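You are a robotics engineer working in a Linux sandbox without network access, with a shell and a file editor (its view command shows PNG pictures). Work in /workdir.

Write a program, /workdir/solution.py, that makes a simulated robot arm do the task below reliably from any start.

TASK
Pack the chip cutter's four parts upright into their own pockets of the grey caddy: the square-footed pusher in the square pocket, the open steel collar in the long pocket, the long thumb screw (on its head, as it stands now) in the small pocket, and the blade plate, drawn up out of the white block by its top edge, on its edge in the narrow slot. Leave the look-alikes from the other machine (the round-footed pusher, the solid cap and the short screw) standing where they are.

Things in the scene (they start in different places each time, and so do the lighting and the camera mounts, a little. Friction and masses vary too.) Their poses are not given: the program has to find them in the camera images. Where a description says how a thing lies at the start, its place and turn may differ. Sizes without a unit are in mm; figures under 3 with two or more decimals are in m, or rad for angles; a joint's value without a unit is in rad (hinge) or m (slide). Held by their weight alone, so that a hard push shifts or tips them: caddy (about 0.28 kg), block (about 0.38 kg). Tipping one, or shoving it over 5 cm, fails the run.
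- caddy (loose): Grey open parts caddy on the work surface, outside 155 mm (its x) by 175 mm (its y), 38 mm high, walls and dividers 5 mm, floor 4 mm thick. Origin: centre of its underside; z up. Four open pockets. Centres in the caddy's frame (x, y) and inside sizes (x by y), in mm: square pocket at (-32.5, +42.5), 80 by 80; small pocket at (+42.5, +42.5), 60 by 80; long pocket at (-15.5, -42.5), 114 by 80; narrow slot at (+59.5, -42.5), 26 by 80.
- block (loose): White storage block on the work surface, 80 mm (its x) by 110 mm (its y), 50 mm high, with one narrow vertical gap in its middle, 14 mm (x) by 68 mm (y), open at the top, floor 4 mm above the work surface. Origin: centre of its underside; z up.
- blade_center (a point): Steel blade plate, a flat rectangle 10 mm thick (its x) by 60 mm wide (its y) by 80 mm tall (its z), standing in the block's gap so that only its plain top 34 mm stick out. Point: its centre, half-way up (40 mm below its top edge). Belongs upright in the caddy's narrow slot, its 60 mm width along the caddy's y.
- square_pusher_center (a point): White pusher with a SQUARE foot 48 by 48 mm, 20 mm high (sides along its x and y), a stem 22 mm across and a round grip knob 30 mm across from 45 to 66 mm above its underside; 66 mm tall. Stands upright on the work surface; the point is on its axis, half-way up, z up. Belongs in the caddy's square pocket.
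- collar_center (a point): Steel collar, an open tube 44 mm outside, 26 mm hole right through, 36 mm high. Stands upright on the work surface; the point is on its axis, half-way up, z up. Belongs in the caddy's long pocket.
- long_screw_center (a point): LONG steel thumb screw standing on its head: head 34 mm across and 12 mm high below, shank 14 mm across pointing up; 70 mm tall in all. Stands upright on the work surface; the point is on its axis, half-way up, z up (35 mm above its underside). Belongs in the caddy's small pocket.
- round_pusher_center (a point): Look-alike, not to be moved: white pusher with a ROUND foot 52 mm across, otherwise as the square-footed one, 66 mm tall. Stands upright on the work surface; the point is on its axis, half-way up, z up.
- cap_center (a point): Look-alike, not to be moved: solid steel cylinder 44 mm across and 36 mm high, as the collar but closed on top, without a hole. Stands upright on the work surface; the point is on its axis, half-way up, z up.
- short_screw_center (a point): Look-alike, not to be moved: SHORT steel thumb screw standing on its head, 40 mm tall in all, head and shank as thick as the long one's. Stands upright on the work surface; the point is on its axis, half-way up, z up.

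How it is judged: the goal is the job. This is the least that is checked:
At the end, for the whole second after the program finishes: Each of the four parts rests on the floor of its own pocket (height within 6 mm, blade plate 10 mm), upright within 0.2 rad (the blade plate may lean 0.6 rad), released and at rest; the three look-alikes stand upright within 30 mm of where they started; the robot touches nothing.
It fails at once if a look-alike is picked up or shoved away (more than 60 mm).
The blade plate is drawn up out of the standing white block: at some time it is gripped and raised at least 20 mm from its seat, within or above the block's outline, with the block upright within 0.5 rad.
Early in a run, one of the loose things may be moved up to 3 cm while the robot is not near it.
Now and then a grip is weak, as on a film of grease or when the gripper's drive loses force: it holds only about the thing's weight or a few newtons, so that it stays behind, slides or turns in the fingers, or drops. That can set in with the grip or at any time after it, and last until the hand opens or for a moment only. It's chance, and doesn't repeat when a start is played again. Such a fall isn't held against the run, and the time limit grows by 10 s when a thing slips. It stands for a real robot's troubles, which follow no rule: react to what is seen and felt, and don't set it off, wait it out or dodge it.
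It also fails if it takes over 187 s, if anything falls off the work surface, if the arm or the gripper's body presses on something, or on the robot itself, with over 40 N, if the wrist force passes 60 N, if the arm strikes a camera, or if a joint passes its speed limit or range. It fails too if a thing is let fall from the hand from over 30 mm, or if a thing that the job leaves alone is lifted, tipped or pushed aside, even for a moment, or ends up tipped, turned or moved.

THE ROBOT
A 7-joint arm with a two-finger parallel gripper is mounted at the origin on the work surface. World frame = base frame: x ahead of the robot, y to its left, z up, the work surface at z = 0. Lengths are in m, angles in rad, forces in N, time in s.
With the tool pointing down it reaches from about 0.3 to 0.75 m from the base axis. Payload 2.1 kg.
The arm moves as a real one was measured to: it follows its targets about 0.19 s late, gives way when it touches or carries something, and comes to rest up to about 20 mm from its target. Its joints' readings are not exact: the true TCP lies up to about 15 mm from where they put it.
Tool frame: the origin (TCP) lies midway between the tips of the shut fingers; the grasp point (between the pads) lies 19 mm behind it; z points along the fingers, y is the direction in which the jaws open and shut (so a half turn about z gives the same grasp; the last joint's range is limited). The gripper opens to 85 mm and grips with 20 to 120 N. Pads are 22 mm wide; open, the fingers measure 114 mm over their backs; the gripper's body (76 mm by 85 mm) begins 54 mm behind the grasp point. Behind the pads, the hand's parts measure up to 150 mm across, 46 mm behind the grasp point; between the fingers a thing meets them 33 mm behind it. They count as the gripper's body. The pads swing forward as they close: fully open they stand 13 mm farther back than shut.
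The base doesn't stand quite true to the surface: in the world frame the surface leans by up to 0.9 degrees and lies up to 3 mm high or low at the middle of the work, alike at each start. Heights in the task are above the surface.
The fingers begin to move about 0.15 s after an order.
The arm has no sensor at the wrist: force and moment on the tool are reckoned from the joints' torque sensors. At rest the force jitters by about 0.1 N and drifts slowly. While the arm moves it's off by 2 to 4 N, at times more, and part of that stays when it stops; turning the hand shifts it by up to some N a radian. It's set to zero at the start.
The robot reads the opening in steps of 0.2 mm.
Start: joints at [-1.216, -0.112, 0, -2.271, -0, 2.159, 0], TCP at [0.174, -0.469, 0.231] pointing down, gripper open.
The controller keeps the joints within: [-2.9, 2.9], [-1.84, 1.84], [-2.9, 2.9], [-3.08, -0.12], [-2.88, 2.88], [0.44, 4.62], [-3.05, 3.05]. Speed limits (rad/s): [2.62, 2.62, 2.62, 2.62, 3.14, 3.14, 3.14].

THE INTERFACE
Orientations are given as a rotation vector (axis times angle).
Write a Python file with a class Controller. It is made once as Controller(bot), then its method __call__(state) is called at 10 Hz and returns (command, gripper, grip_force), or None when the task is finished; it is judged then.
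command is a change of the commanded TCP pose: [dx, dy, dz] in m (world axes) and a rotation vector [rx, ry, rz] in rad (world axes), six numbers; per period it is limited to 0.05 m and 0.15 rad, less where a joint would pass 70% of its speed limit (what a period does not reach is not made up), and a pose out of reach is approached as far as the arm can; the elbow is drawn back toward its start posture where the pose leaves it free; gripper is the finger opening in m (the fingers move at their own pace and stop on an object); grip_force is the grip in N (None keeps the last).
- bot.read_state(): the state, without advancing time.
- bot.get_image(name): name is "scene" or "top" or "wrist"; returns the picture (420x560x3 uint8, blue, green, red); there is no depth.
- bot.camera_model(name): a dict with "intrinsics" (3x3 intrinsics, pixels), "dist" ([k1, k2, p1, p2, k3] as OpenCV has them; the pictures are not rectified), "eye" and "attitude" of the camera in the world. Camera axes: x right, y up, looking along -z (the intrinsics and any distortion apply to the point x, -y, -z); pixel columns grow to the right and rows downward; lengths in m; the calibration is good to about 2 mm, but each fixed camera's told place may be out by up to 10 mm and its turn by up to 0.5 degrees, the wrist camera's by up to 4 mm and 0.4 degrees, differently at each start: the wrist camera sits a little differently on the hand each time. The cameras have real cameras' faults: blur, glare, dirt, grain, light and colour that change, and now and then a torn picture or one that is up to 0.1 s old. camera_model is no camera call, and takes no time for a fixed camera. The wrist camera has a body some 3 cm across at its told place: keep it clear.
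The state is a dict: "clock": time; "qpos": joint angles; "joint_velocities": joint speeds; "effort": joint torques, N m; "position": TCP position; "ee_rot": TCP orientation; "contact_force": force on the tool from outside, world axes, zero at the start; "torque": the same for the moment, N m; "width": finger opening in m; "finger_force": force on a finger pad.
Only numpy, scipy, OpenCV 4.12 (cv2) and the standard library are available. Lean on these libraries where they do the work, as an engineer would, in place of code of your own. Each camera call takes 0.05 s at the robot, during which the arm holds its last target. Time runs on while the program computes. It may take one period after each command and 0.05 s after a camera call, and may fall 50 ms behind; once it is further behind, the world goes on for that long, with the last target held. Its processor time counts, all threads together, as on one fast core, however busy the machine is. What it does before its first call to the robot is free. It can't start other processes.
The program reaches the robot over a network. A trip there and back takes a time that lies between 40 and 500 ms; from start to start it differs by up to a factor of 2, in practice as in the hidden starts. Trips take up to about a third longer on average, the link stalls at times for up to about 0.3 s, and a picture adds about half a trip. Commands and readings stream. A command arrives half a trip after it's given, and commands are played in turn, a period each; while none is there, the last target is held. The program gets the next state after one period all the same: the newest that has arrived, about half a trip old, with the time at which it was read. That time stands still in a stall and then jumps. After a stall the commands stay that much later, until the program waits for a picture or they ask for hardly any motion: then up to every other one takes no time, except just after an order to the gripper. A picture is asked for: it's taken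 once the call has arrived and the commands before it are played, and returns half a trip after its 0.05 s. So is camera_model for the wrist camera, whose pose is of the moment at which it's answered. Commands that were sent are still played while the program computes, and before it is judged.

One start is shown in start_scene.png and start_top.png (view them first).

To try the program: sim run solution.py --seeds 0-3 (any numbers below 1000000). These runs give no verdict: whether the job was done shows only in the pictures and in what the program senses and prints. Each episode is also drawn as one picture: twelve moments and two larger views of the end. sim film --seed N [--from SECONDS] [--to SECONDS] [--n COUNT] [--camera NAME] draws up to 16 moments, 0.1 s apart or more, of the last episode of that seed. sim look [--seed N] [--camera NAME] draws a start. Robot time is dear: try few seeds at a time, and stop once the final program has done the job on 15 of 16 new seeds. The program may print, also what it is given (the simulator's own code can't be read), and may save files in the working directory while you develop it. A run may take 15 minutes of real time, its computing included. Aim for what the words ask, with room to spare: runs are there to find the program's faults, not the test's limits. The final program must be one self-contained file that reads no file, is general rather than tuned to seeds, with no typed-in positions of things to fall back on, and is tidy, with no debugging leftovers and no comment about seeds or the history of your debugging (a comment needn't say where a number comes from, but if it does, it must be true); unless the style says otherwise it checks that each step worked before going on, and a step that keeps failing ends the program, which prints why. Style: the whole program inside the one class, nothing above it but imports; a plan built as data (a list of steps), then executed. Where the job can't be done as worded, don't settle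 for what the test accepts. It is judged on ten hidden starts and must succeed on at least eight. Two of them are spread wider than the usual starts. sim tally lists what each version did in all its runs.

View /workdir/start_scene.png

View /workdir/start_top.png

```bash
cd /workdir; ls -la; sim --help; sim run --help; sim film --help; sim look --help; nproc; python3 -c "import cv2,scipy,sys;print(cv2.__version__,scipy.__version__,sys.version)"
```

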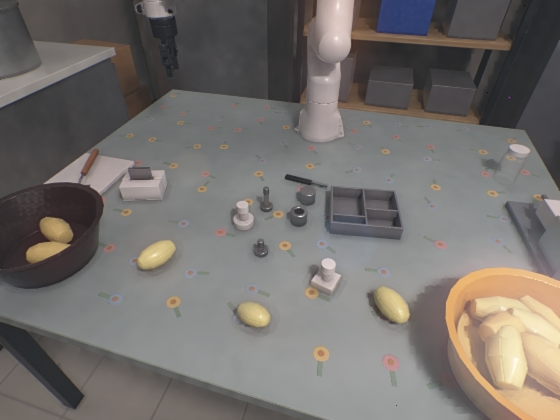

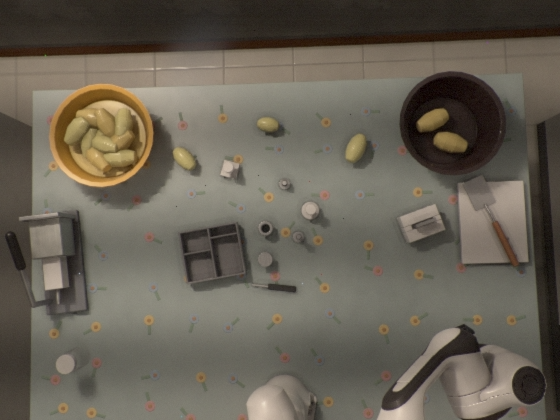

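```text
total 544
drwxr-xr-x  3 agent agent   4096 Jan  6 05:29 .
drwxr-xr-x 23 root  root    4096 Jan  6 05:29 ..
drwxr-xr-x  2 agent agent   4096 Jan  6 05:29 pics
-rw-r--r--  1 agent agent 239951 Jan  1  1970 start_scene.png
-rw-r--r--  1 agent agent 299276 Jan  1  1970 start_top.png
usage: sim [-h] {run,look,film,tally} ...

positional arguments:
  {run,look,film,tally}

options:
  -h, --help            show this help message and exit
usage: sim run [-h] [--seeds SEEDS] [--film] program

positional arguments:
  program

options:
  -h, --help     show this help message and exit
  --seeds SEEDS
  --film
usage: sim film [-h] [--seed SEED] [--from START] [--to STOP] [--n N]
                [--camera CAMERA]

options:
  -h, --help       show this help message and exit
  --seed SEED
  --from START
  --to STOP
  --n N
  --camera CAMERA
usage: sim look [-h] [--seed SEED] [--camera CAMERA]

options:
  -h, --help       show this help message and exit
  --seed SEED
  --camera CAMERA
4
4.12.0 1.16.1 3.13.15 (main, Aug  5 2026, 12:25:43) [GCC 15.3.0]
```

```bash
cd /workdir; for s in 1 2 3; do sim look --seed $s; done; sim look --seed 1 --camera wrist; ls pics; sim tally
```

```text
picture: /workdir/pics/look_1.png
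picture: /workdir/pics/look_2.png
picture: /workdir/pics/look_3.png
picture: /workdir/pics/look_4.png
look_1.png
look_2.png
look_3.png
look_4.png
no runs yet
```

View /workdir/pics/look_1.png

View /workdir/pics/look_2.png

View /workdir/pics/look_4.png

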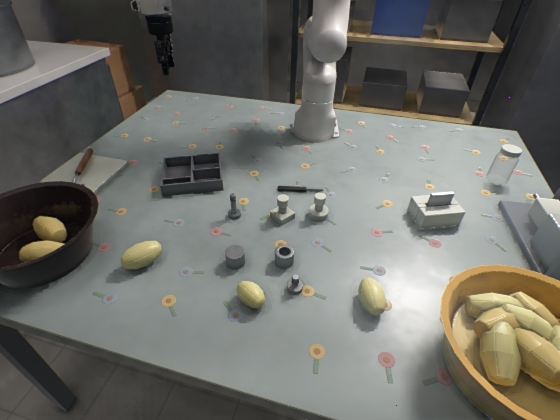

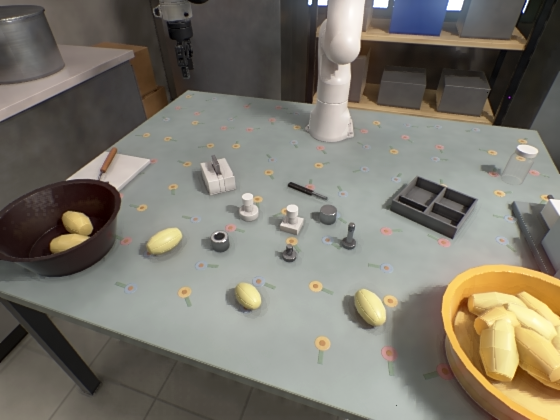

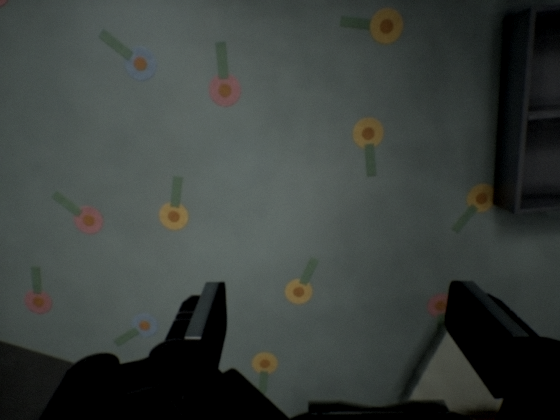

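```bash
mkdir -p /workdir/dev /workdir/data; cd /workdir; cat > dev/probe.py <<'E'
import numpy as np, cv2, pickle, time, os
from scipy.spatial.transform import Rotation as R
class Controller:
    def __init__(s,bot):
        s.bot=bot; s.log=[]; s.imgs=[]; s.g=s.run(); s.name='data/probe_%d.pkl'%int(time.time()*10)
    def snap(s,n):
        t0=s.bot.read_state()['clock']
        im=s.bot.get_image(n); t1=s.bot.read_state()['clock']; m=s.bot.camera_model(n); st=s.bot.read_state()
        s.imgs.append((n,im,m,st)); print(n,t0,t1,st['clock'])
    def move(s,p,rot,n,w=0.085):
        d=(np.array(p)-s.p); r=(rot*s.r.inv()).as_rotvec()
        u=np.linspace(0,1,n+1); u=u*u*(3-2*u)
        for k in np.diff(u):
            s.p=s.p+d*k; s.r=R.from_rotvec(r*k)*s.r
            yield np.r_[d*k,r*k],w,40
        for i in range(12): yield np.zeros(6),w,40
        print('arrived',s.st['clock'],s.st['position']-s.p,(R.from_rotvec(s.st['ee_rot'])*s.r.inv()).as_rotvec(),s.st['contact_force'],s.st['qpos'])
    def run(s):
        print(s.st)
        for n in ('scene','top','wrist'):
            s.snap(n); print(s.imgs[-1][2])
        s.p=np.array(s.st['position']); s.r=R.from_rotvec(s.st['ee_rot']); print(s.r.as_matrix())
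        down=lambda a:R.from_rotvec([0,0,a])*R.from_rotvec([np.pi,0,0])
        a0=np.arctan2(s.r.as_matrix()[1,0],s.r.as_matrix()[0,0]); print(a0)
        for p,a,n in (([.42,-.28,.22],0,20),([.45,-.1,.22],0,12),([.45,.08,.22],0,12),([.42,.28,.22],0,12),([.55,0,.14],0,15),([.55,0,.14],.8,10),([.55,0,.14],-.8,15)):
            yield from s.move(p,down(a),n)
            s.snap('wrist')
        yield from s.move([.55,0,.14],down(-.8),2,0.03); s.snap('wrist')
        yield from s.move([.55,0,.14],down(-.8),2,0.0); s.snap('wrist');s.snap('top');s.snap('scene')
    def __call__(s,st):
        s.st=st
        try:
            c=next(s.g); s.log.append((st,c,s.p.copy())); return c
        except StopIteration:
            pickle.dump((s.log,s.imgs),open('/workdir/'+s.name,'wb')); return None
E
time sim run dev/probe.py --seeds 0; ls data pics
```

```text
seed 0: ran (30.18 s)
  peaks (forces smoothed over 0.04 s; joint_speed as a share of its limit): {'wrist_N': 0.99, 'joint_speed': 0.48}
  printed:
    {'clock': 0.0, 'qpos': array([-1.21602059e+00, -1.02511139e-01,  3.96223688e-05, -2.26991623e+00,
           -3.02444904e-05,  2.15922712e+00,  3.90930646e-05]), 'joint_velocities': array([-1.11398262e-03, -2.84379537e-04, -9.66958091e-04,  2.71308515e-04,
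            5.86348652e-04,  1.28502033e-03, -7.48367343e-06]), 'effort': array([  0.06888028, -27.82994408,  -0.02836262,  23.57638344,
             0.66306881,   2.59117534,  -0.04205833]), 'position': array([ 0.17351119, -0.46834006,  0.22717428]), 'ee_rot': array([-2.57476234,  1.79190215,  0.01055456]), 'contact_force': array([0., 0., 0.]), 'torque': array([-0.00181543, -0.00117429, -0.0027307 ]), 'finger_force': 0.0, 'width': 0.0854}
    scene 0.0 0.2667 0.2667
    {'intrinsics': array([[344.4525 ,   0.     , 272.12375],
           [  0.     , 343.56   , 211.46875],
           [  0.     ,   0.     ,   1.     ]]), 'dist': array([-0.05142,  0.05377, -0.00019,  0.00067, -0.01749]), 'eye': array([1.17062435, 0.1785447 , 0.630403  ]), 'attitude': array([0.59862158, 0.78578589, 1.77070105])}
    top 0.2667 0.625 0.625
    {'intrinsics': array([[535.85      ,   0.        , 279.5       ],
           [  0.        , 535.85      , 207.28333333],
           [  0.        ,   0.        ,   1.        ]]), 'dist': array([0.0297, 0.    , 0.    , 0.    , 0.    ]), 'eye': array([ 0.4435574 , -0.04738392,  1.61354363]), 'attitude': array([ 0.06374058, -0.0473137 , -1.5806804 ])}
    wrist 0.625 1.0 1.2083
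    {'intrinsics': array([[378.35 ,   0.   , 280.375],
           [  0.   , 378.175, 209.85 ],
           [  0.   ,   0.   ,   1.   ]]), 'dist': array([-0.028 ,  0.0185,  0.    ,  0.    ,  0.    ]), 'eye': array([ 0.12488057, -0.40847281,  0.36972729]), 'attitude': array([-0.288185  , -0.05149261,  0.35186139])}
    [[ 3.47384469e-01 -9.37718403e-01 -2.86852730e-03]
     [-9.37687130e-01 -3.47396311e-01  7.65833658e-03]
     [-8.17787895e-03  2.93939471e-05 -9.99966560e-01]]
    -1.2160035182640634
    arrived 4.4 [-0.00466015  0.00251122 -0.00086065] [ 0.0052227   0.00865832 -0.01259038] [-10.66404091  -3.25023633  -1.12531856] [-0.74909481 -0.09238503  0.157889   -2.27870884  0.01712741  2.17729463
     -0.58918509]
    wrist 4.4 4.8083 5.025
    arrived 7.4417 [ 0.00285544 -0.00181517 -0.00080479] [0.01112525 0.01529307 0.01797209] [-9.91209531 -3.41241746 -0.59418644] [-0.42102506 -0.19334814  0.19166104 -2.38541548  0.05324741  2.17732924
     -0.28189916]
    wrist 7.4417 7.8167 8.025
    arrived 10.425 [-0.00033228 -0.00081245  0.00015545] [0.00551851 0.0135768  0.01563579] [-9.4586128  -5.20278966  0.05200282] [-0.05837589 -0.22292272  0.22307472 -2.41260541  0.06888882  2.18130764
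      0.10351887]
    wrist 10.425 10.8083 11.0333
    arrived 13.4333 [-0.00308903 -0.00295975 -0.00085159] [0.00382924 0.00476494 0.01412003] [-9.13768956 -3.7560176  -0.37721456] [ 0.33129843 -0.09696127  0.24884048 -2.28369093  0.03633847  2.18745206
      0.54382456]
    wrist 13.4333 13.825 14.025
    arrived 16.7333 [-0.00479061 -0.0017617  -0.00103685] [-0.01182159  0.00754375 -0.00715453] [-10.40942184  -2.56710598  -0.57180801] [ 0.09908074  0.15237537 -0.09925833 -2.20367429  0.00456387  2.3477087
      0.00485057]
    wrist 16.7333 17.1583 17.3583
    arrived 19.5583 [-0.0045783  -0.00016948 -0.00114049] [ 0.00088761  0.00761954 -0.01360714] [-10.27085766 -10.84088594  -0.76158388] [ 0.01445332  0.15237495 -0.01527206 -2.20294022  0.004561    2.34767857
     -0.79025336]
    wrist 19.5583 19.95 20.1583
    arrived 22.8667 [-0.00450282 -0.00182592 -0.00091963] [-0.00797211  0.00740935  0.04293152] [-4.5094772   0.95385451 -0.54357186] [ 0.07394411  0.15239574 -0.07526926 -2.20292782  0.00460461  2.34766117
      0.75333081]
    wrist 22.8667 23.4167 23.625
    arrived 25.025 [-0.00447056 -0.00119128 -0.00096088] [-0.00559664  0.00735414  0.04140187] [-4.55580752  0.52723527 -0.51200994] [ 0.0584612   0.15238287 -0.05928597 -2.20283569  0.00455161  2.34771438
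      0.75522313]
    wrist 25.025 25.5417 25.775
    arrived 27.1917 [-0.00445348 -0.00068395 -0.00098973] [-0.00294722  0.00735816  0.04036919] [-4.75895949  0.16724551 -0.61413585] [ 0.0411308   0.15237502 -0.0417663  -2.20272647  0.0045457   2.34766925
      0.75625674]
    wrist 27.1917 27.6833 27.8833
    top 27.8833 28.25 28.25
    scene 28.25 28.775 28.775
seed 0 drawn, picture: /workdir/pics/film_1_0.png
1 run
data:
probe_17992133994.pkl

pics:
film_1_0.png
look_1.png
look_2.png
look_3.png
look_4.png

real	0m21.791s
user	0m0.019s
sys	0m0.007s
```

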